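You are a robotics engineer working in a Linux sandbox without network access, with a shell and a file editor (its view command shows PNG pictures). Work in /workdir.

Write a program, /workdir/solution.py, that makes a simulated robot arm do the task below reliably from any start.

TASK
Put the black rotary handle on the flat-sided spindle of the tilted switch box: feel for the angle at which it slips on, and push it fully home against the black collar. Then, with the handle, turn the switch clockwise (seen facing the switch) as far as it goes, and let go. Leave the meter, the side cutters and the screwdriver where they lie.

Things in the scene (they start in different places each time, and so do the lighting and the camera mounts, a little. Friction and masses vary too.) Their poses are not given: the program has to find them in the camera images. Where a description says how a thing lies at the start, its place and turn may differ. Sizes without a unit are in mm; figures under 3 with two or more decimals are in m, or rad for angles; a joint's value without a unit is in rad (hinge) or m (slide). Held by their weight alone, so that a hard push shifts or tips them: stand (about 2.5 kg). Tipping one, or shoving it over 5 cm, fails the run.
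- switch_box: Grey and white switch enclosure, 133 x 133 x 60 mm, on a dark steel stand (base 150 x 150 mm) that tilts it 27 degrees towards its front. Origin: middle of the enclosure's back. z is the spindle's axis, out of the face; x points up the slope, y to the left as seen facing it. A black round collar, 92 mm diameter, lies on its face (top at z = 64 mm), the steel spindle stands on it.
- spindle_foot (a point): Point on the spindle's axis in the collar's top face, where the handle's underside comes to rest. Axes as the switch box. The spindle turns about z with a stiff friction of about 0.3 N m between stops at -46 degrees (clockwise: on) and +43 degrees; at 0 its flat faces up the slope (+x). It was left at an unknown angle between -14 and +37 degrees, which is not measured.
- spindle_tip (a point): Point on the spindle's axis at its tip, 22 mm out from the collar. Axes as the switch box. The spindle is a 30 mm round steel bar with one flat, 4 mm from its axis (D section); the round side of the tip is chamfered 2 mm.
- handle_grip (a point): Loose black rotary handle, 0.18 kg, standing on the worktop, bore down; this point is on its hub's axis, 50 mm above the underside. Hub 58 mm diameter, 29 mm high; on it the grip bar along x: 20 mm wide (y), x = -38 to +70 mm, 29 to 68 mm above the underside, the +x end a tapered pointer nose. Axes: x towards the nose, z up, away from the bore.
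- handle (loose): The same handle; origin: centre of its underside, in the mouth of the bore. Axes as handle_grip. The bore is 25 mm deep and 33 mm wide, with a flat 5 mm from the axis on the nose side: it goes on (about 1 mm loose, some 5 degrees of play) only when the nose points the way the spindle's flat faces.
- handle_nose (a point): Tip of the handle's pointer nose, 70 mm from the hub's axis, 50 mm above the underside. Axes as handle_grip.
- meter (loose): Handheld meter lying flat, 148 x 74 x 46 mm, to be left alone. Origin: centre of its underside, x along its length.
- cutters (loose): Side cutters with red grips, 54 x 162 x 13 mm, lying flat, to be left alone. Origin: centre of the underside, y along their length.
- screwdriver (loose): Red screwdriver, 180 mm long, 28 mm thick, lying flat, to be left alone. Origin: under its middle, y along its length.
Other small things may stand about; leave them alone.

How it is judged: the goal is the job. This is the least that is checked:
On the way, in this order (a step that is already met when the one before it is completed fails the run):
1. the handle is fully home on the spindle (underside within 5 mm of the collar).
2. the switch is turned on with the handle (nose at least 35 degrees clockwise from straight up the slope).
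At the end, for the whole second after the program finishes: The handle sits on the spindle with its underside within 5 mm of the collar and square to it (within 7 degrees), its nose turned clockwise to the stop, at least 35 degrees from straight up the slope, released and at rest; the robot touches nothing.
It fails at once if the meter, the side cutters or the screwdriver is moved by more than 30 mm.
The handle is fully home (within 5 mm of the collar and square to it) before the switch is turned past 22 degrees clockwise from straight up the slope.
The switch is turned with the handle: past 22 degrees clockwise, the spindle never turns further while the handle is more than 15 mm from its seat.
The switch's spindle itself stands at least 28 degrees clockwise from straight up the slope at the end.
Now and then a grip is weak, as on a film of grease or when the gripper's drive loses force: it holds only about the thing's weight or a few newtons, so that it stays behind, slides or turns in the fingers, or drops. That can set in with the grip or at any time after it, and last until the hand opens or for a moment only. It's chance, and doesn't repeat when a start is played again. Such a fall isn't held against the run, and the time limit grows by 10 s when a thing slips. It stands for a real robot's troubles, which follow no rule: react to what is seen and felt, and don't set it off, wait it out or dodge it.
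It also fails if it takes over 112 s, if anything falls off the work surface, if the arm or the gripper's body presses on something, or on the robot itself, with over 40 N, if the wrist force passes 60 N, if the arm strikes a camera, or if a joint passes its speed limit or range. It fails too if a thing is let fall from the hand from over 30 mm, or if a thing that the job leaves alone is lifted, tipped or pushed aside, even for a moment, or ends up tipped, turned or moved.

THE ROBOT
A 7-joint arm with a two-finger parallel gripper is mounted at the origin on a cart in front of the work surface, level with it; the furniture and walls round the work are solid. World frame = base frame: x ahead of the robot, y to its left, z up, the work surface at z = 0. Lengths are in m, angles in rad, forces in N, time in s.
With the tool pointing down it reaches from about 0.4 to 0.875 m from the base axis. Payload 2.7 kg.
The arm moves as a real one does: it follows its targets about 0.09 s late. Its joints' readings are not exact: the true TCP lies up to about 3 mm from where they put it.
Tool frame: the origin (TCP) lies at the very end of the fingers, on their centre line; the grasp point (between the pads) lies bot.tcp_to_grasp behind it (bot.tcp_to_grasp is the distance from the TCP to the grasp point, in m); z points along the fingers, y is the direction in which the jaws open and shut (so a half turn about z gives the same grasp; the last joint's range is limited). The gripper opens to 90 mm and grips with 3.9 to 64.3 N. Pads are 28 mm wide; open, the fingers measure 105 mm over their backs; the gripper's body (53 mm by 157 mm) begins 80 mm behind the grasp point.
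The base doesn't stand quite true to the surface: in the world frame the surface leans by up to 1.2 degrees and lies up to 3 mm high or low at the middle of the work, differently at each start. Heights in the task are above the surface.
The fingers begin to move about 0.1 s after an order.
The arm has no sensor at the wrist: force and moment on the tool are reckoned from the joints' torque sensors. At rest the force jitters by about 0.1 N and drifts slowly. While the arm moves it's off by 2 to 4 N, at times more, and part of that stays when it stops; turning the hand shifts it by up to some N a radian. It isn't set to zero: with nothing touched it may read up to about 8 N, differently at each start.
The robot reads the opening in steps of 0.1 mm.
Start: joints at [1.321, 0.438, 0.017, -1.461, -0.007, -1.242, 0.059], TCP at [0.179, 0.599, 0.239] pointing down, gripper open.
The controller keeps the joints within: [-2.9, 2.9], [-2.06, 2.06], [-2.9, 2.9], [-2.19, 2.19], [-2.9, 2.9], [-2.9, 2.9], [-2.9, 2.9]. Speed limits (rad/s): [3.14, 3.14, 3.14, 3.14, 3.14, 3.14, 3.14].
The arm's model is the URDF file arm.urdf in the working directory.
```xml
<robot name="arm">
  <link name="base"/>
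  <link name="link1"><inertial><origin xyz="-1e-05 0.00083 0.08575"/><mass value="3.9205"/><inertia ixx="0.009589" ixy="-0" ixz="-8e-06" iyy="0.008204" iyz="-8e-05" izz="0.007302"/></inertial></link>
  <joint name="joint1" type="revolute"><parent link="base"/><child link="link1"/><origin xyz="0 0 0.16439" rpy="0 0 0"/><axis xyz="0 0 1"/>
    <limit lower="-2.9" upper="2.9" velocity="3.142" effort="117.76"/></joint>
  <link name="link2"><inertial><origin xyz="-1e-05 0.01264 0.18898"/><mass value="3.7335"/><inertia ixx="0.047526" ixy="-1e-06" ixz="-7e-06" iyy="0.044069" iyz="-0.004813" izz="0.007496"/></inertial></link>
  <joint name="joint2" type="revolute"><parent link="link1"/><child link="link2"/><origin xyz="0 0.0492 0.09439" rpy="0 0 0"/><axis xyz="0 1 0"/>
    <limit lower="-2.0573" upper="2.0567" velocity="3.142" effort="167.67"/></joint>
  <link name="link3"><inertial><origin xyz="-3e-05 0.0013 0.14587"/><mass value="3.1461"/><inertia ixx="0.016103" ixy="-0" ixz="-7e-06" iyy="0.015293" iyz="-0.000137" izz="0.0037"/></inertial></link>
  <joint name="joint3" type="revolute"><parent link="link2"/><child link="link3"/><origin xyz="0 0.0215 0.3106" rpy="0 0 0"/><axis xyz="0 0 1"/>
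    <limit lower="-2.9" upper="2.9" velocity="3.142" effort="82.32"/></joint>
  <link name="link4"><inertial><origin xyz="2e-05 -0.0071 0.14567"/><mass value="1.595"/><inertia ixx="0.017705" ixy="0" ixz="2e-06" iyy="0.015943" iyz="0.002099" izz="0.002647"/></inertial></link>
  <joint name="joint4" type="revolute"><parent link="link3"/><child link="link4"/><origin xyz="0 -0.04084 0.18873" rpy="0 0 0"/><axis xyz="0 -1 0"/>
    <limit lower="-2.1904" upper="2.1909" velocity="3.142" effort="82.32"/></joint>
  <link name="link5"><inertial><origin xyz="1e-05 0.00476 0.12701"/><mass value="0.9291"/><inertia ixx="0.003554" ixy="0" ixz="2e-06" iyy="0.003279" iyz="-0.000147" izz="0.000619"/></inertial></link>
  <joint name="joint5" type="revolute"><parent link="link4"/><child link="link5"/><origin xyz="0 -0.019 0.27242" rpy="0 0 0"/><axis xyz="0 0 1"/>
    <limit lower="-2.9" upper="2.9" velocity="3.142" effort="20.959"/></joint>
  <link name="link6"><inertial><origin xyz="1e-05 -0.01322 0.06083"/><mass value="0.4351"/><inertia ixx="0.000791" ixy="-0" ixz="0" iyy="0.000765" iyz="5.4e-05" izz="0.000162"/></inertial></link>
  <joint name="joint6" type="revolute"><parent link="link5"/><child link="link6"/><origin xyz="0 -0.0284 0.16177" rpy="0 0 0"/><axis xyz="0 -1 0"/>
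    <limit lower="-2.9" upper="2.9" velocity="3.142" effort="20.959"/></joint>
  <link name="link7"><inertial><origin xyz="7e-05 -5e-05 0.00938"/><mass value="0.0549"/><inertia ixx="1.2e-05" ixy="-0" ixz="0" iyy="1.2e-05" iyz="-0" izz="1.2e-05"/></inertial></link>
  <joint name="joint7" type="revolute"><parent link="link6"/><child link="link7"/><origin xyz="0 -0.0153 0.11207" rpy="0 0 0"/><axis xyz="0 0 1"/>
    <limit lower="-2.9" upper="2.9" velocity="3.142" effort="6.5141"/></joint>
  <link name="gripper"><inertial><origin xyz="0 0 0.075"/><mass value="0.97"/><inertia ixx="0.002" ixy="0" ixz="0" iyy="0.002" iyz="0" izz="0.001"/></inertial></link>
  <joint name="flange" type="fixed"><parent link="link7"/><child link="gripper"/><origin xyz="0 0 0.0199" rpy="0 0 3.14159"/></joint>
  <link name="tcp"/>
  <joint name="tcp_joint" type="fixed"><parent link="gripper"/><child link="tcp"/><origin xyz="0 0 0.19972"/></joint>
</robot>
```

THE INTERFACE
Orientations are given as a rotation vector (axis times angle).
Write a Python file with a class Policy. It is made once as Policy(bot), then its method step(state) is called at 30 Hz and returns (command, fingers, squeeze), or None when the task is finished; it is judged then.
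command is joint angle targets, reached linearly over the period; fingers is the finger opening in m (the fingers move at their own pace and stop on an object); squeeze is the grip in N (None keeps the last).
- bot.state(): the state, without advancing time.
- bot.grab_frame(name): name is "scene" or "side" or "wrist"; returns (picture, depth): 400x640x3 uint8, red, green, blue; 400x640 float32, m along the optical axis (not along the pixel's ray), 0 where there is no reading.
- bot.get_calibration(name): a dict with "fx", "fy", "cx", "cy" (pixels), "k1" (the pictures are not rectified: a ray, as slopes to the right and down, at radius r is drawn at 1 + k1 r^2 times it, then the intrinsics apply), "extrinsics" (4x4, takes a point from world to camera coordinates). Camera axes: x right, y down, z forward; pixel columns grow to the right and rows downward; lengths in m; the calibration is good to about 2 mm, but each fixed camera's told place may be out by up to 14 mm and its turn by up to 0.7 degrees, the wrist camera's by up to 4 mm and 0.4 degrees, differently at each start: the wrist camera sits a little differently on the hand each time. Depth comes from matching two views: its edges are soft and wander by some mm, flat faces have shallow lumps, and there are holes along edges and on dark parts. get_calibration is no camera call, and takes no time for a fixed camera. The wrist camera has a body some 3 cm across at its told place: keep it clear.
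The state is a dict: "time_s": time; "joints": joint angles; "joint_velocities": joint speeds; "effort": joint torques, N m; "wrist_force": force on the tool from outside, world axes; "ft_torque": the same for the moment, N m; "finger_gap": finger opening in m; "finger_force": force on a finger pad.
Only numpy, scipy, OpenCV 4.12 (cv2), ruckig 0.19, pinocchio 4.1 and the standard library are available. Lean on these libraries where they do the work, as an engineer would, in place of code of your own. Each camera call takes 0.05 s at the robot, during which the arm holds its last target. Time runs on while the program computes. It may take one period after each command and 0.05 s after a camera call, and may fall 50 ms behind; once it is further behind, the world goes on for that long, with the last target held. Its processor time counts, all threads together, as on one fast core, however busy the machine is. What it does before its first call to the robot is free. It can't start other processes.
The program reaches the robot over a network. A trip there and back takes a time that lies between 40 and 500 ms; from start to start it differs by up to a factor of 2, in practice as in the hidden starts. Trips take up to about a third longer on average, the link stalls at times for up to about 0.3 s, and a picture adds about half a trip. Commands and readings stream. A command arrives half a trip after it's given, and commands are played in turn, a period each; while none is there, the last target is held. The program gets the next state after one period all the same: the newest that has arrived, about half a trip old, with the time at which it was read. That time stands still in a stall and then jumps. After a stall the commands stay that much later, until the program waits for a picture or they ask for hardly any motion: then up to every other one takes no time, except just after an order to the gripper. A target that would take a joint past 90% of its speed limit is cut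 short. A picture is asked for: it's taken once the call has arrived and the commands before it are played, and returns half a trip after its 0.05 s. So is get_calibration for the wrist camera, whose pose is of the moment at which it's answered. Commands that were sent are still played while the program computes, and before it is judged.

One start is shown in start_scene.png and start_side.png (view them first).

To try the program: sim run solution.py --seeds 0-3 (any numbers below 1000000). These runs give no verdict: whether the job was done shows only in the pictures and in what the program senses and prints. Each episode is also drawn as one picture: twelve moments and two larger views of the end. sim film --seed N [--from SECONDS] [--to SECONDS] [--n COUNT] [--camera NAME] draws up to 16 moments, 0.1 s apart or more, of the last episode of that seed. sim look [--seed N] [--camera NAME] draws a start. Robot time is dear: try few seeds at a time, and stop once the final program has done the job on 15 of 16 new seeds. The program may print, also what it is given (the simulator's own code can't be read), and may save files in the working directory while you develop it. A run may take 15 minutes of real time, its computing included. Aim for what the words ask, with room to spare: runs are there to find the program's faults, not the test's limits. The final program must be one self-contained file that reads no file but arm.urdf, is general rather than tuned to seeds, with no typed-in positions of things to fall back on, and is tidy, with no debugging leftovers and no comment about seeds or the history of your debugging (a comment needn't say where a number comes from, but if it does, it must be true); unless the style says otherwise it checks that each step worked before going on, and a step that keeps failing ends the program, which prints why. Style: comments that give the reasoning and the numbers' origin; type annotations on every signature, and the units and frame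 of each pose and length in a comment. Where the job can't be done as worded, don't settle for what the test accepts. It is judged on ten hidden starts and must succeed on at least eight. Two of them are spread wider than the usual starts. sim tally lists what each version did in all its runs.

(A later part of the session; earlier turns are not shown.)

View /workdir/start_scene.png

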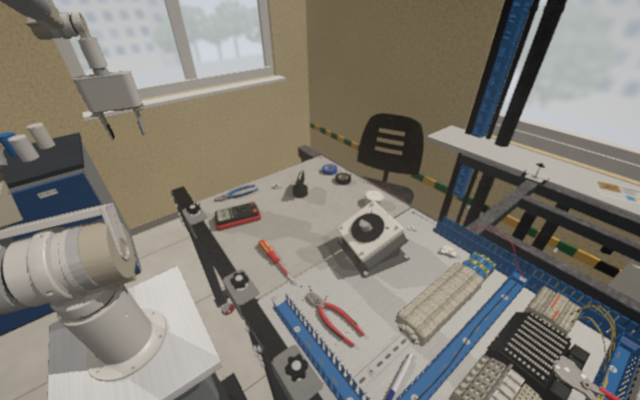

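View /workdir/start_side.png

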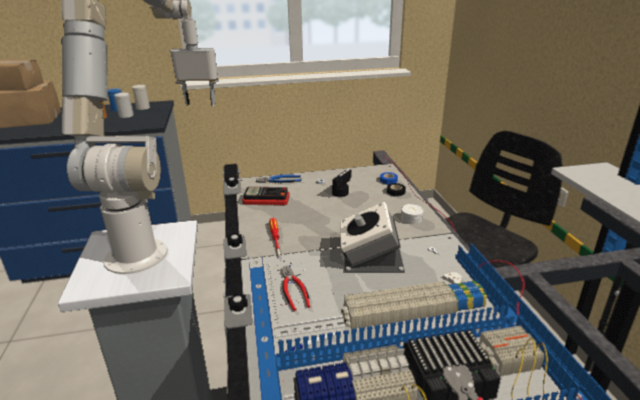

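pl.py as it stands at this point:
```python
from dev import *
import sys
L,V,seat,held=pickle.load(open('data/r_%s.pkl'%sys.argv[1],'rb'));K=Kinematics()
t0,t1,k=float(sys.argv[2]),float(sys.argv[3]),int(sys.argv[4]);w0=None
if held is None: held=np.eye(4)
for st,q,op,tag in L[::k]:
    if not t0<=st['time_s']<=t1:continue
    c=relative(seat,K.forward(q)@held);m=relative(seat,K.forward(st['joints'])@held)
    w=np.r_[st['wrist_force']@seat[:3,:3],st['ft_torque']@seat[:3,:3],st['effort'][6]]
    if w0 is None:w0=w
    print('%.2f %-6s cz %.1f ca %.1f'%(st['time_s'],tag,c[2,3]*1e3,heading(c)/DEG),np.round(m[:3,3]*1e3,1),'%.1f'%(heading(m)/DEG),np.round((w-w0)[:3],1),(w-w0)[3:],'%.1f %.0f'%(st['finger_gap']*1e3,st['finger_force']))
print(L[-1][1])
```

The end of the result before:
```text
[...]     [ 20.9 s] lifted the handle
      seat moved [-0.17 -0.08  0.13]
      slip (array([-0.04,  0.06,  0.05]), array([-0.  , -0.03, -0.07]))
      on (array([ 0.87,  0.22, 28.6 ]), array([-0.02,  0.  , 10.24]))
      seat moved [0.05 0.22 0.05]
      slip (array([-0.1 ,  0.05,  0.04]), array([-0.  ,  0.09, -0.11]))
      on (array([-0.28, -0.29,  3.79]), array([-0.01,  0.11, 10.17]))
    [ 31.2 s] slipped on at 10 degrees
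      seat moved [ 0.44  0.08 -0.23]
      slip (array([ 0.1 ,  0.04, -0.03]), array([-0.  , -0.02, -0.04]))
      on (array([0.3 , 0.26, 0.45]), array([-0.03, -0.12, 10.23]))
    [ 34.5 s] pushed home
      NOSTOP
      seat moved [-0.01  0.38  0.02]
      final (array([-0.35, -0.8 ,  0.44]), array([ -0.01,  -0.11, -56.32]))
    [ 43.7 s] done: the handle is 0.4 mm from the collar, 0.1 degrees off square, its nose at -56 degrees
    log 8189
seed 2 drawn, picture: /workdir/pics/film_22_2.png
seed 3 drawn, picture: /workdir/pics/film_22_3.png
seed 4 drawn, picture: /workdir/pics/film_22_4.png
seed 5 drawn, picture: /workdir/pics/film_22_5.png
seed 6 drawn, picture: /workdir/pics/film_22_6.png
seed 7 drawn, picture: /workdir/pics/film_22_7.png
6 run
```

```bash
cd /workdir; sed -i "s|st\['ft_torque'\]@seat|(st['ft_torque']+np.cross(-.19972*K.forward(st['joints'])[:3,2],st['wrist_force']))@seat|" pl.py; python3 pl.py 1827 36 45 6; python3 pl.py 9974 31 40 6;  python3 pl.py 8340 52 57 5; python3 pl.py 7537 32 38 5; python3 pl.py 8340 16 18.5 3
```

```text
36.11 slipped cz 2.0 ca 19.5 [-3.6 -1.9  1.6] 19.5 [0. 0. 0.] [0. 0. 0. 0.] 19.8 50
37.15 pushed cz 1.9 ca 19.3 [-3.6 -1.9  1.6] 19.5 [ 0.1 -0.2 -0.2] [ 0.04  0.02 -0.01 -0.03] 19.8 50
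37.35 pushed cz 1.9 ca 16.7 [-3.6 -1.9  1.6] 19.5 [ 0.2 -0.1 -0.1] [ 0.04  0.03  0.02 -0.05] 19.8 50
37.55 pushed cz 1.9 ca 11.1 [-3.5 -1.8  1.6] 19.4 [0.3 0.3 0.1] [0.04 0.05 0.11 0.35] 19.8 50
37.76 pushed cz 1.9 ca 5.2 [-3.  -1.   1.6] 17.3 [ 0.3 -1.  -5.8] [0.15 0.31 0.1  0.35] 19.8 50
37.96 pushed cz 1.9 ca -0.8 [-2.3 -0.3  1.6] 12.0 [  1.3  -0.3 -14.6] [0.12 0.34 0.05 0.34] 19.8 50
38.15 pushed cz 1.9 ca -6.8 [-1.4 -0.3  1.7] 6.4 [  1.8  -0.1 -16.8] [0.09 0.2  0.21 0.49] 19.8 50
38.35 pushed cz 1.9 ca -12.7 [-1.4 -0.4  1.7] 0.5 [  1.3   0.2 -16.5] [0.02 0.07 0.34 0.62] 19.8 50
38.55 pushed cz 1.9 ca -18.7 [-1.4 -0.5  1.7] -5.5 [  1.    0.5 -16.4] [-0.07 -0.    0.34  0.64] 19.8 50
38.75 pushed cz 1.9 ca -24.7 [-1.4 -0.6  1.7] -11.4 [  0.8   1.3 -16.1] [-0.28 -0.09  0.37  0.67] 19.8 50
38.96 pushed cz 1.9 ca -30.6 [-1.4 -0.7  1.6] -17.6 [  1.1   2.1 -13.4] [-0.42 -0.01  0.39  0.72] 19.8 50
39.16 pushed cz 1.9 ca -36.6 [-1.4 -0.8  1.6] -23.6 [ 0.2  2.3 -7. ] [-0.37 -0.24  0.4   0.68] 19.8 50
39.36 pushed cz 1.9 ca -42.3 [-1.5 -0.9  1.6] -29.5 [0.5 1.2 1.8] [-0.14 -0.36  0.5   0.83] 19.8 50
39.56 pushed cz 1.9 ca -45.6 [-1.7 -0.9  1.6] -35.5 [1.  0.8 9.8] [-0.12 -0.68  0.6   0.99] 19.8 50
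39.75 pushed cz 1.9 ca -46.2 [-1.2 -0.8  1.3] -41.0 [0.7 1.6 3.8] [-0.41 -0.67  0.58  0.92] 19.8 50
39.96 pushed cz 1.9 ca -47.2 [-0.7 -0.7  1.1] -44.8 [-2.   2.3 -0.6] [-0.72 -0.95  0.48  0.79] 19.8 50
40.16 pushed cz 1.9 ca -48.2 [-0.6 -0.7  1. ] -45.6 [-2.2  1.6 -2.5] [-0.62 -0.9   0.51  0.82] 19.8 50
40.35 pushed cz 1.9 ca -49.2 [-0.5 -0.7  1. ] -46.6 [-2.6  1.6 -4.3] [-0.65 -0.88  0.51  0.81] 19.8 50
40.55 pushed cz 1.9 ca -50.0 [-0.3 -0.7  0.9] -47.6 [-3.3  2.  -6.3] [-0.7  -0.92  0.49  0.79] 19.8 50
40.76 pushed cz 1.9 ca -51.0 [-0.1 -0.6  0.9] -48.5 [-4.   2.2 -8.3] [-0.81 -0.99  0.49  0.75] 19.8 50
40.95 pushed cz 1.9 ca -52.0 [-0.1 -0.6  0.8] -49.3 [-3.6  2.6 -3.4] [-0.87 -0.98  0.49  0.81] 19.8 50
41.16 pushed cz 1.9 ca -53.0 [ 0.1 -0.6  0.7] -50.3 [-2.8  2.6 -5.3] [-0.84 -0.91  0.52  0.83] 19.8 50
41.35 pushed cz 1.9 ca -54.0 [ 0.1 -0.6  0.7] -51.3 [-3.1  2.7  0.2] [-0.88 -0.95  0.54  0.86] 19.8 50
41.55 pushed cz 1.9 ca -55.0 [ 0.4 -0.6  0.6] -52.3 [-2.   2.7 -1.8] [-0.87 -0.88  0.55  0.85] 19.8 50
41.75 pushed cz 1.9 ca -56.0 [ 0.3 -0.6  0.5] -53.3 [-3.2  3.1  3.9] [-0.97 -1.02  0.54  0.86] 19.8 50
41.95 pushed cz 1.9 ca -57.0 [ 0.5 -0.6  0.5] -54.3 [-2.9  3.1  2.4] [-1.   -1.06  0.53  0.86] 19.8 50
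42.14 pushed cz 1.9 ca -58.0 [ 0.5 -0.7  0.5] -55.2 [-2.8  2.9 -0.1] [-0.95 -1.03  0.55  0.84] 19.8 50
42.35 pushed cz 1.9 ca -59.0 [ 0.5 -0.7  0.5] -56.3 [-2.4  2.9  0. ] [-0.98 -0.95  0.56  0.88] 19.8 50
42.56 pushed cz 1.9 ca -60.0 [ 0.5 -0.7  0.5] -57.3 [-1.9  3.1  0.3] [-1.05 -0.78  0.6   0.88] 19.8 50
42.75 pushed cz 1.9 ca -61.0 [ 0.5 -0.7  0.5] -58.3 [-2.1  3.2  0.1] [-1.04 -0.82  0.62  0.91] 19.8 50
42.95 pushed cz 1.9 ca -62.0 [ 0.5 -0.7  0.5] -59.3 [-2.2  2.5  0.4] [-0.94 -0.86  0.64  0.95] 19.8 50
43.16 pushed cz 1.9 ca -63.0 [ 0.5 -0.7  0.5] -60.3 [-2.3  2.6  0.7] [-0.98 -0.87  0.63  0.97] 19.8 50
43.36 pushed cz 1.9 ca -62.8 [ 0.5 -0.7  0.5] -61.3 [-2.3  2.5  0.1] [-0.92 -0.88  0.74  1.05] 19.8 50
43.55 pushed cz 1.9 ca -60.8 [ 0.9 -0.7  0.3] -62.2 [-0.6  3.2 -5.6] [-1.01 -0.76  0.83  1.12] 19.8 50
43.75 pushed cz 1.9 ca -60.2 [ 1.1 -0.7  0.3] -62.5 [-0.1  3.7 -8.4] [-1.08 -0.77  0.87  0.51] 19.8 50
43.95 pushed cz 1.9 ca -60.2 [ 1.2 -0.6  0.3] -61.6 [-0.7  4.8 -6.4] [-1.01 -0.69  0.26 -0.19] 19.8 50
44.16 pushed cz 1.9 ca -60.2 [ 1.1 -0.6  0.3] -60.7 [-1.9  6.2 -1. ] [-0.86 -0.6   0.17 -0.23] 19.8 50
44.35 pushed cz 1.9 ca -60.2 [ 0.8 -1.1  0.1] -60.4 [ -0.4   2.2 -19.6] [-0.61 -0.65  0.26 -0.12] 31.9 0
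44.55 pushed cz 1.9 ca -60.2 [-2.3 -1.  -0.1] -60.3 [  0.7   2.  -19.5] [-0.54 -0.38  0.35 -0.09] 49.2 0
44.75 pushed cz 6.5 ca -60.2 [-2.7 -0.9  1.1] -60.2 [  0.6   2.1 -19.9] [-0.55 -0.48  0.3  -0.07] 50.0 0
44.96 pushed cz 29.5 ca -60.2 [-2.7 -0.9  1.8] -60.2 [  0.3   2.1 -20. ] [-0.55 -0.55  0.3  -0.09] 50.0 0
[-0.31  0.13  0.   -2.08  0.25 -0.54  0.76]
31.45 pushed cz 0.6 ca 37.4 [-2.2  1.1  0.3] 37.4 [0. 0. 0.] [0. 0. 0. 0.] 19.8 50
31.65 pushed cz 0.6 ca 35.8 [-2.2  1.1  0.3] 37.4 [-0.   0.1 -0.1] [-0.02  0.03  0.01  0.02] 19.8 50
31.85 pushed cz 0.6 ca 31.0 [-2.2  1.1  0.3] 37.4 [-0.5  1.9 -0.8] [ 0.08 -0.02  0.06  0.14] 19.8 50
32.05 pushed cz 0.6 ca 25.0 [-1.9  0.7  0. ] 35.0 [4.6 2.9 6.5] [ 0.17 -0.19  0.24  0.33] 19.8 50
32.25 pushed cz 0.6 ca 19.1 [-0.8  1.4 -0.3] 29.6 [ 8.2  4.7 12.5] [ 0.01 -0.34  0.41  0.38] 19.8 50
32.45 pushed cz 0.6 ca 13.1 [ 0.3  2.6 -0.3] 23.6 [ 9.7  5.8 11.4] [-0.42 -0.3   0.63  0.5 ] 19.8 50
32.65 pushed cz 0.6 ca 7.1 [ 0.5  2.5 -0.3] 17.7 [ 9.8  4.2 10.3] [-0.52 -0.35  0.65  0.54] 19.8 50
32.85 pushed cz 0.6 ca 1.2 [ 0.7  2.4 -0.3] 11.6 [5.2 0.8 5.3] [-0.76 -0.65  0.62  0.43] 19.8 50
33.05 pushed cz 0.6 ca -4.8 [ 1.4  2.2 -0.6] 5.6 [6.7 0.3 5.1] [-1.04 -0.59  0.41  0.16] 19.8 50
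33.25 pushed cz 0.6 ca -10.8 [ 1.5  2.2 -0.6] -0.4 [ 8.4 -0.2  4.7] [-1.35 -0.75  0.15 -0.2 ] 19.8 50
33.45 pushed cz 0.6 ca -16.7 [ 1.6  2.1 -0.6] -6.3 [ 8.1 -1.1  4.5] [-1.53 -0.7   0.09 -0.24] 19.8 50
33.65 pushed cz 0.6 ca -22.7 [ 1.6  1.9 -0.6] -12.3 [ 8.2 -2.6  4.7] [-1.67 -0.58  0.11 -0.25] 19.8 50
33.85 pushed cz 0.6 ca -28.6 [ 1.7  1.8 -0.6] -18.3 [ 9.4 -2.9  4.8] [-1.8  -0.56 -0.29 -0.62] 19.8 50
34.05 pushed cz 0.6 ca -34.6 [ 1.8  1.7 -0.6] -24.2 [ 9.7 -3.7  6.3] [-1.66 -0.33 -0.41 -0.7 ] 19.8 50
34.25 pushed cz 0.6 ca -40.5 [ 1.8  1.5 -0.6] -30.2 [10.1 -4.3  6.2] [-1.86 -0.26 -0.62 -0.88] 19.8 50
34.45 pushed cz 0.6 ca -44.9 [ 1.8  1.4 -0.6] -36.2 [ 9.3 -6.   6. ] [-2.03 -0.16 -0.65 -0.98] 19.8 50
34.65 pushed cz 0.6 ca -46.0 [ 1.8  1.2 -0.6] -41.8 [ 9.  -6.5  5.8] [-2.06 -0.   -0.73 -1.05] 19.8 50
34.85 pushed cz 0.6 ca -46.8 [ 1.8  1.1 -0.6] -45.0 [ 9.  -6.6  5.7] [-2.09  0.07 -0.81 -1.11] 19.8 50
35.05 pushed cz 0.6 ca -47.8 [ 1.8  1.1 -0.6] -45.7 [ 8.6 -7.5  7. ] [-2.11  0.04 -0.82 -1.15] 19.8 50
35.25 pushed cz 0.6 ca -48.8 [ 1.8  1.1 -0.6] -46.7 [ 8.7 -7.6  6.4] [-2.23  0.07 -0.84 -1.2 ] 19.8 50
35.45 pushed cz 0.6 ca -49.8 [ 1.8  1.1 -0.6] -47.7 [ 8.7 -7.7  6.7] [-2.22  0.13 -0.87 -1.23] 19.8 50
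35.65 pushed cz 0.6 ca -50.8 [ 1.8  1.  -0.6] -48.7 [ 8.5 -8.2  6.6] [-2.17  0.1  -0.93 -1.23] 19.8 50
35.85 pushed cz 0.6 ca -51.8 [ 1.8  1.  -0.6] -49.7 [ 8.6 -8.1  6.7] [-2.16  0.17 -0.91 -1.23] 19.8 50
36.05 pushed cz 0.6 ca -52.8 [ 1.8  1.  -0.6] -50.7 [ 8.3 -8.2  6.9] [-2.19  0.14 -0.95 -1.27] 19.8 50
36.25 pushed cz 0.6 ca -53.8 [ 1.8  1.  -0.6] -51.7 [ 8.7 -8.2  6.8] [-2.19  0.21 -0.98 -1.28] 19.8 50
36.45 pushed cz 0.6 ca -54.8 [ 1.8  1.  -0.6] -52.7 [ 8.6 -8.2  7.1] [-2.18  0.17 -1.04 -1.34] 19.8 50
36.65 pushed cz 0.6 ca -55.8 [ 1.8  0.9 -0.6] -53.7 [ 8.5 -8.5  6.7] [-2.31  0.22 -1.07 -1.4 ] 19.8 50
36.85 pushed cz 0.6 ca -56.8 [ 1.7  0.9 -0.6] -54.7 [ 8.5 -9.2  6.9] [-2.28  0.26 -1.11 -1.41] 19.8 50
37.05 pushed cz 0.6 ca -57.8 [ 1.7  0.9 -0.6] -55.7 [ 8.1 -9.6  7.2] [-2.33  0.31 -1.08 -1.4 ] 19.8 50
37.25 pushed cz 0.6 ca -58.8 [ 1.7  0.9 -0.6] -56.7 [ 7.9 -9.6  6.9] [-2.31  0.35 -1.06 -1.42] 19.8 50
37.45 pushed cz 0.6 ca -59.8 [ 1.7  0.8 -0.6] -57.7 [  7.5 -10.    7.3] [-2.31  0.35 -1.08 -1.38] 19.8 50
37.65 pushed cz 0.6 ca -60.8 [ 1.7  0.8 -0.6] -58.7 [  7.7 -10.4   7.3] [-2.42  0.33 -1.17 -1.47] 19.8 50
37.85 pushed cz 0.6 ca -61.8 [ 1.7  0.8 -0.6] -59.7 [  7.8 -10.6   7.2] [-2.41  0.38 -1.23 -1.55] 19.8 50
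38.05 pushed cz 0.6 ca -62.8 [ 1.7  0.8 -0.6] -60.7 [  7.9 -10.5   7.5] [-2.43  0.4  -1.26 -1.61] 19.8 50
38.25 pushed cz 0.6 ca -63.0 [ 1.7  0.7 -0.6] -61.6 [  7.7 -11.    8. ] [-2.36  0.44 -1.06 -1.37] 19.8 50
38.45 pushed cz 0.6 ca -61.1 [ 1.6  0.6 -0.6] -62.5 [  7.9 -11.1   7.1] [-2.4   0.51 -1.03 -1.35] 19.8 50
38.65 pushed cz 0.6 ca -60.2 [ 1.6  0.6 -0.6] -62.4 [  7.7 -10.4   7.8] [-2.34  0.55 -1.12 -2.11] 19.8 50
38.85 pushed cz 0.6 ca -60.2 [ 1.4 -0.8 -0.4] -61.2 [  8.   -2.2 -11.6] [-1.7   0.43 -1.62 -2.47] 19.8 50
39.05 pushed cz 0.6 ca -60.2 [ 0.9 -1.4 -0.3] -60.7 [  6.   -3.8 -13. ] [-1.69  0.31 -1.71 -2.52] 20.6 2
39.25 pushed cz 0.6 ca -60.2 [-1.8 -1.8 -0.4] -60.4 [  5.3  -8.4 -16.1] [-1.74  0.38 -2.04 -2.84] 41.6 0
39.45 pushed cz 0.8 ca -60.2 [-2.8 -1.2 -0.2] -60.3 [  5.4  -8.6 -16.5] [-1.8   0.39 -2.05 -2.88] 49.8 0
39.65 pushed cz 11.0 ca -60.2 [-3.1  0.   0.1] -60.2 [  5.   -9.2 -16.5] [-1.9   0.45 -2.02 -2.86] 50.0 0
39.85 pushed cz 37.8 ca -60.2 [-3.6  0.6  0.5] -60.0 [  5.   -9.  -17.1] [-1.85  0.42 -2.01 -2.21] 50.0 0
[ 0.25  0.11  0.   -2.08  0.38 -0.61  1.07]
52.08 pushed cz 1.1 ca -47.7 [ 0.4 -2.3  1.3] -45.7 [0. 0. 0.] [0. 0. 0. 0.] 19.8 50
52.24 pushed cz 1.1 ca -48.5 [ 0.4 -2.4  1.3] -46.3 [-0.1  0.4  0.1] [ 0.01 -0.03  0.01 -0.02] 19.8 50
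52.41 pushed cz 1.1 ca -49.3 [ 0.3 -2.3  1.3] -47.2 [-0.1  0.2  0.3] [ 0.01 -0.04  0.   -0.03] 19.8 50
52.58 pushed cz 1.1 ca -50.2 [ 0.3 -2.4  1.3] -48.0 [-0.1  0.2  0.4] [ 0.01 -0.03  0.01  0.02] 19.8 50
52.74 pushed cz 1.1 ca -51.0 [ 0.3 -2.4  1.3] -48.8 [ 0.2 -0.   0.5] [ 0.01 -0.02  0.03  0.01] 19.8 50
52.90 pushed cz 1.1 ca -51.8 [ 0.3 -2.4  1.3] -49.6 [-0.4  0.1  0.5] [-0.01  0.03  0.04  0.04] 19.8 50
53.08 pushed cz 1.1 ca -52.7 [ 0.3 -2.4  1.3] -50.5 [-1.1 -0.4  0.5] [ 0.04  0.07  0.06 -0.02] 19.8 50
53.24 pushed cz 1.1 ca -53.5 [ 0.3 -2.4  1.3] -51.3 [-1.4 -0.1  0.6] [0.03 0.01 0.06 0.02] 19.8 50
53.41 pushed cz 1.1 ca -54.3 [ 0.3 -2.4  1.3] -52.2 [-0.8 -0.3  0.7] [0.06 0.06 0.04 0.03] 19.8 50
53.58 pushed cz 1.1 ca -55.2 [ 0.2 -2.4  1.3] -53.0 [-0.4 -0.3  1.1] [0.04 0.12 0.04 0.01] 19.8 50
53.74 pushed cz 1.1 ca -56.0 [ 0.2 -2.4  1.3] -53.8 [-0.8  0.2  1.1] [-0.01  0.06  0.05 -0.  ] 19.8 50
53.90 pushed cz 1.1 ca -56.8 [ 0.2 -2.4  1.3] -54.6 [-0.7  0.1  1.3] [0.03 0.1  0.04 0.02] 19.8 50
54.08 pushed cz 1.1 ca -57.7 [ 0.2 -2.4  1.3] -55.5 [-0.8  0.3  1.1] [0.01 0.06 0.05 0.04] 19.8 50
54.24 pushed cz 1.1 ca -58.5 [ 0.2 -2.4  1.3] -56.3 [-0.9  0.3  1.4] [0.02 0.06 0.06 0.02] 19.8 50
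54.41 pushed cz 1.1 ca -59.3 [ 0.1 -2.4  1.3] -57.1 [-1.  -0.1  1.3] [0.08 0.06 0.06 0.04] 19.8 50
54.58 pushed cz 1.1 ca -60.2 [ 0.1 -2.4  1.3] -58.0 [-0.8  0.1  1.2] [0.07 0.07 0.05 0.04] 19.8 50
54.74 pushed cz 1.1 ca -61.0 [ 0.1 -2.4  1.3] -58.8 [-0.9  0.5  1.7] [0.03 0.07 0.05 0.06] 19.8 50
54.91 pushed cz 1.1 ca -61.8 [ 0.1 -2.4  1.3] -59.6 [-1.3  0.3  1.8] [0.06 0.04 0.07 0.07] 19.8 50
55.08 pushed cz 1.1 ca -62.7 [ 0.1 -2.4  1.3] -60.4 [-0.6  0.6  0.6] [-0.04  0.1   0.15  0.15] 19.8 50
55.24 pushed cz 1.1 ca -63.1 [ 0.2 -2.1  1.2] -61.4 [-1.4  1.7  0.1] [-0.06  0.11  0.22  0.18] 19.8 50
55.40 pushed cz 1.1 ca -62.2 [ 0.4 -1.9  1.2] -62.2 [-2.2  1.9  0.2] [-0.14  0.09  0.28  0.25] 19.8 50
55.57 pushed cz 1.1 ca -60.6 [ 0.6 -1.7  1.2] -63.0 [-2.4  2.3 -0.5] [-0.26  0.09  0.34  0.33] 19.8 50
55.73 pushed cz 1.1 ca -60.2 [ 0.6 -1.7  1.2] -62.9 [-2.6  1.9 -0.6] [-0.3   0.08  0.15 -0.6 ] 19.8 50
55.91 pushed cz 1.1 ca -60.2 [ 0.6 -1.6  1.2] -61.4 [-3.3  2.3  3.4] [-0.21  0.16 -0.17 -0.93] 19.8 50
56.08 pushed cz 1.1 ca -60.2 [ 0.6 -1.6  1.2] -60.5 [-4.4  2.9  3.7] [-0.17  0.14 -0.23 -0.88] 19.8 50
56.24 pushed cz 1.1 ca -60.2 [ 0.6 -1.9  1.1] -60.4 [-2.4  1.3 -4. ] [ 0.03  0.19 -0.22 -0.91] 25.5 0
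56.41 pushed cz 1.1 ca -60.2 [-0.2 -2.3  0.9] -60.3 [-2.3  1.4 -4.1] [ 0.05  0.15 -0.24 -0.92] 44.6 0
56.58 pushed cz 1.3 ca -60.2 [-0.6 -2.3  0.9] -60.3 [-1.9  1.4 -4.2] [ 0.05  0.18 -0.26 -0.96] 49.8 0
56.74 pushed cz 8.3 ca -60.2 [-0.7 -2.3  0.8] -60.3 [-2.   1.3 -4.4] [ 0.04  0.15 -0.26 -0.98] 50.0 0
56.91 pushed cz 28.7 ca -60.2 [-0.7 -2.3  0.8] -60.3 [-2.   1.3 -4.3] [ 0.05  0.14 -0.23 -0.99] 50.0 0
[-0.14  0.22 -0.   -2.01 -0.11 -0.47  1.24]
32.12 pushed cz 0.6 ca -28.8 [ 1.5 -1.   0.5] -18.5 [0. 0. 0.] [0. 0. 0. 0.] 19.8 50
32.29 pushed cz 0.6 ca -33.7 [ 1.8 -1.1  0.6] -23.4 [-0.3 -1.  -0.4] [ 0.12 -0.04  0.33  0.37] 19.8 50
32.46 pushed cz 0.6 ca -38.7 [ 1.8 -1.2  0.6] -28.3 [-0.  -0.8 -0.6] [0.07 0.06 0.36 0.4 ] 19.8 50
32.62 pushed cz 0.6 ca -43.2 [ 1.7 -1.2  0.6] -33.3 [-0.7 -1.6 -1.4] [0.13 0.05 0.39 0.44] 19.8 50
32.79 pushed cz 0.6 ca -45.6 [ 1.7 -1.3  0.6] -38.2 [-0.5 -2.  -2.4] [0.2  0.04 0.4  0.44] 19.8 50
32.96 pushed cz 0.6 ca -46.0 [ 1.6 -1.3  0.6] -42.7 [-2.  -2.5 -1.8] [ 0.29 -0.01  0.42  0.44] 19.8 50
33.12 pushed cz 0.6 ca -46.8 [ 1.6 -1.2  0.6] -45.4 [-2.5 -2.2 -1.7] [ 0.32 -0.02  0.47  0.44] 19.8 50
33.29 pushed cz 0.6 ca -47.7 [ 1.6 -1.2  0.6] -46.1 [-3.  -2.3 -1.6] [ 0.3  -0.03  0.48  0.44] 19.8 50
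33.46 pushed cz 0.6 ca -48.5 [ 1.6 -1.2  0.6] -46.9 [-2.8 -3.  -1.4] [0.32 0.   0.5  0.47] 19.8 50
33.62 pushed cz 0.6 ca -49.3 [ 1.6 -1.2  0.6] -47.7 [-3.  -3.1 -1.5] [0.34 0.01 0.54 0.46] 19.8 50
33.79 pushed cz 0.6 ca -50.2 [ 1.6 -1.3  0.6] -48.5 [-2.8 -1.7 -1.5] [0.37 0.08 0.55 0.53] 19.8 50
33.96 pushed cz 0.6 ca -51.0 [ 1.5 -1.3  0.6] -49.3 [-1.4 -2.  -2. ] [0.4  0.12 0.57 0.5 ] 19.8 50
34.12 pushed cz 0.6 ca -51.8 [ 1.5 -1.3  0.6] -50.1 [-0.5 -2.4 -3.2] [0.4  0.02 0.57 0.54] 19.8 50
34.29 pushed cz 0.6 ca -52.7 [ 1.4 -1.2  0.6] -50.9 [ 0.6 -2.1 -2. ] [ 0.38 -0.07  0.57  0.52] 19.8 50
34.46 pushed cz 0.6 ca -53.5 [ 1.3 -1.2  0.6] -51.8 [ 0.6 -2.3 -2. ] [ 0.41 -0.04  0.53  0.52] 19.8 50
34.62 pushed cz 0.6 ca -54.3 [ 1.3 -1.2  0.6] -52.6 [ 1.  -3.1 -2.9] [ 0.36 -0.09  0.55  0.5 ] 19.8 50
34.79 pushed cz 0.6 ca -55.2 [ 1.3 -1.2  0.6] -53.4 [-0.1 -2.9 -1.5] [ 0.4  -0.07  0.57  0.57] 19.8 50
34.96 pushed cz 0.6 ca -56.0 [ 1.2 -1.1  0.6] -54.3 [ 0.2 -3.4 -2.5] [ 0.3  -0.18  0.58  0.54] 19.8 50
35.12 pushed cz 0.6 ca -56.8 [ 1.2 -1.1  0.6] -55.1 [-0.4 -3.2 -1. ] [ 0.39 -0.11  0.6   0.6 ] 19.8 50
35.29 pushed cz 0.6 ca -57.7 [ 1.2 -1.1  0.7] -55.9 [ 0.1 -4.  -1.8] [ 0.36 -0.19  0.61  0.55] 19.8 50
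35.45 pushed cz 0.6 ca -58.5 [ 1.1 -1.2  0.7] -56.7 [ 0.6 -1.7 -3.4] [ 0.4  -0.26  0.54  0.51] 19.8 50
35.62 pushed cz 0.6 ca -59.3 [ 1.  -1.2  0.7] -57.6 [ 1.7 -2.1 -0.8] [ 0.48 -0.3   0.58  0.55] 19.8 50
35.79 pushed cz 0.6 ca -60.2 [ 1.  -1.2  0.7] -58.5 [ 2.3 -2.4 -0.3] [ 0.43 -0.36  0.6   0.55] 19.8 50
35.96 pushed cz 0.6 ca -61.0 [ 0.9 -1.2  0.7] -59.3 [ 2.7 -2.3 -0. ] [ 0.37 -0.36  0.56  0.49] 19.8 50
36.12 pushed cz 0.6 ca -61.8 [ 0.9 -1.2  0.6] -60.1 [ 3.1 -2.7  0.4] [ 0.39 -0.36  0.56  0.53] 19.8 50
36.29 pushed cz 0.6 ca -62.7 [ 0.8 -1.2  0.6] -60.9 [ 2.6 -2.7  2. ] [ 0.48 -0.43  0.69  0.65] 19.8 50
36.45 felt   cz 0.6 ca -62.9 [ 0.7 -1.2  0.6] -61.7 [ 1.5 -2.5  6.3] [ 0.4  -0.44  0.83  0.83] 19.8 50
36.62 felt   cz 0.6 ca -61.7 [ 0.6 -1.1  0.7] -62.5 [ 0.8 -0.9  9.2] [ 0.31 -0.53  0.98  0.92] 19.8 50
36.79 felt   cz 0.6 ca -60.4 [ 0.6 -1.1  0.7] -62.8 [ 1.2 -0.7  8.9] [ 0.3  -0.53  0.96  0.64] 19.8 50
36.96 felt   cz 0.6 ca -60.2 [ 0.6 -1.1  0.7] -62.0 [1.3 0.3 9.4] [ 0.32 -0.51  0.45 -0.3 ] 19.8 50
37.12 felt   cz 0.6 ca -60.2 [ 0.5 -1.1  0.7] -60.7 [ 0.6 -0.1 10.8] [ 0.38 -0.55  0.37 -0.35] 19.8 50
37.29 felt   cz 0.6 ca -60.2 [ 0.4 -1.1  0.7] -60.4 [ 2.1 -1.6  5.5] [ 0.56 -0.13  0.36 -0.33] 20.0 11
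37.46 felt   cz 0.6 ca -60.2 [-3.3 -0.7  0.1] -60.3 [-1.1 -3.2 -0.2] [ 0.6  -0.22  0.46 -0.22] 35.7 0
37.62 felt   cz 0.6 ca -60.2 [-3.3 -0.8  0.1] -60.3 [-1.6 -2.8 -0.2] [ 0.54 -0.24  0.47 -0.26] 49.2 0
37.79 felt   cz 3.3 ca -60.2 [-3.3 -0.8  0.1] -60.2 [-1.5 -2.9 -0.5] [ 0.56 -0.23  0.46 -0.22] 50.0 0
37.95 felt   cz 18.9 ca -60.2 [-3.3 -0.8  0.1] -60.2 [-1.6 -3.  -0.2] [ 0.57 -0.24  0.49 -0.24] 50.0 0
[-0.29  0.16 -0.   -2.04  0.2  -0.52  0.68]
16.02 switch cz -66.2 ca 147.5 [-93.4 287.3 -62.9] 147.5 [0. 0. 0.] [0. 0. 0. 0.] 50.0 0
16.12 switch cz -66.2 ca 147.5 [-94.6 287.2 -65.5] 147.5 [ 0.   0.3 -0. ] [-0.02  0.05  0.01  0.1 ] 50.0 0
16.21 switch cz -66.2 ca 147.5 [-94.8 287.2 -66.3] 147.5 [-0.7  0.   0.3] [ 0.02 -0.06  0.    0.08] 50.0 0
16.32 switch cz -66.2 ca 147.5 [-94.7 287.2 -66.4] 147.5 [-0.5 -0.2  0.2] [-0.    0.   -0.01  0.07] 49.5 0
16.42 switch cz -66.2 ca 147.5 [-94.7 287.2 -66.4] 147.5 [-0.7 -0.1  0.4] [-0.   -0.04 -0.02  0.13] 40.7 0
16.52 switch cz -66.2 ca 147.5 [-94.7 287.2 -66.4] 147.5 [-0.7 -0.2  0.3] [ 0.01 -0.04 -0.02  0.17] 29.2 0
16.61 switch cz -66.2 ca 147.5 [-94.6 287.3 -66.4] 147.5 [-0.8  0.2  0.1] [ 0.02 -0.09 -0.03  0.17] 19.8 50
16.72 switch cz -66.2 ca 147.5 [-94.6 287.3 -66.4] 147.5 [-0.4  0.1  1.7] [ 0.03 -0.05 -0.02  0.2 ] 19.8 50
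16.82 switch cz -66.2 ca 147.5 [-94.6 287.3 -66.4] 147.5 [-0.1 -0.   0.9] [ 0.09 -0.06 -0.06  0.22] 20.0 18
16.91 switch cz -66.2 ca 147.5 [-94.6 287.3 -66.4] 147.5 [-0.  -0.1  0.9] [ 0.08 -0.04 -0.06  0.22] 20.0 12
17.02 switch cz -66.2 ca 147.5 [-94.6 287.3 -66.4] 147.5 [-0.1  0.   0.8] [ 0.06 -0.05 -0.06  0.29] 20.0 11
17.90 recovering: cz -66.2 ca 147.5 [-94.6 287.3 -66.4] 147.5 [-0.1  0.1  0.7] [ 0.05 -0.05 -0.04  0.48] 20.0 11
18.01 recovering: cz -65.7 ca 147.4 [-94.6 287.3 -66.4] 147.5 [-0.   0.   0.7] [ 0.05 -0.03 -0.05  0.48] 20.0 11
18.11 recovering: cz -63.9 ca 147.0 [-94.6 287.3 -66.4] 147.5 [-0.   0.2  0.9] [ 0.02 -0.04 -0.04  0.48] 20.0 11
18.21 recovering: cz -61.5 ca 146.5 [-94.6 287.3 -66.4] 147.5 [-0. -0.  1.] [ 0.06 -0.06 -0.04  0.49] 20.0 11
18.31 recovering: cz -59.6 ca 146.1 [-94.6 287.3 -66.4] 147.5 [0.  0.1 0.8] [ 0.05 -0.02 -0.03  0.57] 20.0 11
18.41 recovering: cz -59.2 ca 146.0 [-94.6 287.3 -66.4] 147.4 [-0.2 -0.1  1.2] [ 0.08 -0.04 -0.05  0.55] 20.0 11
[-0.14  0.22 -0.   -2.01 -0.11 -0.47  1.24]
```

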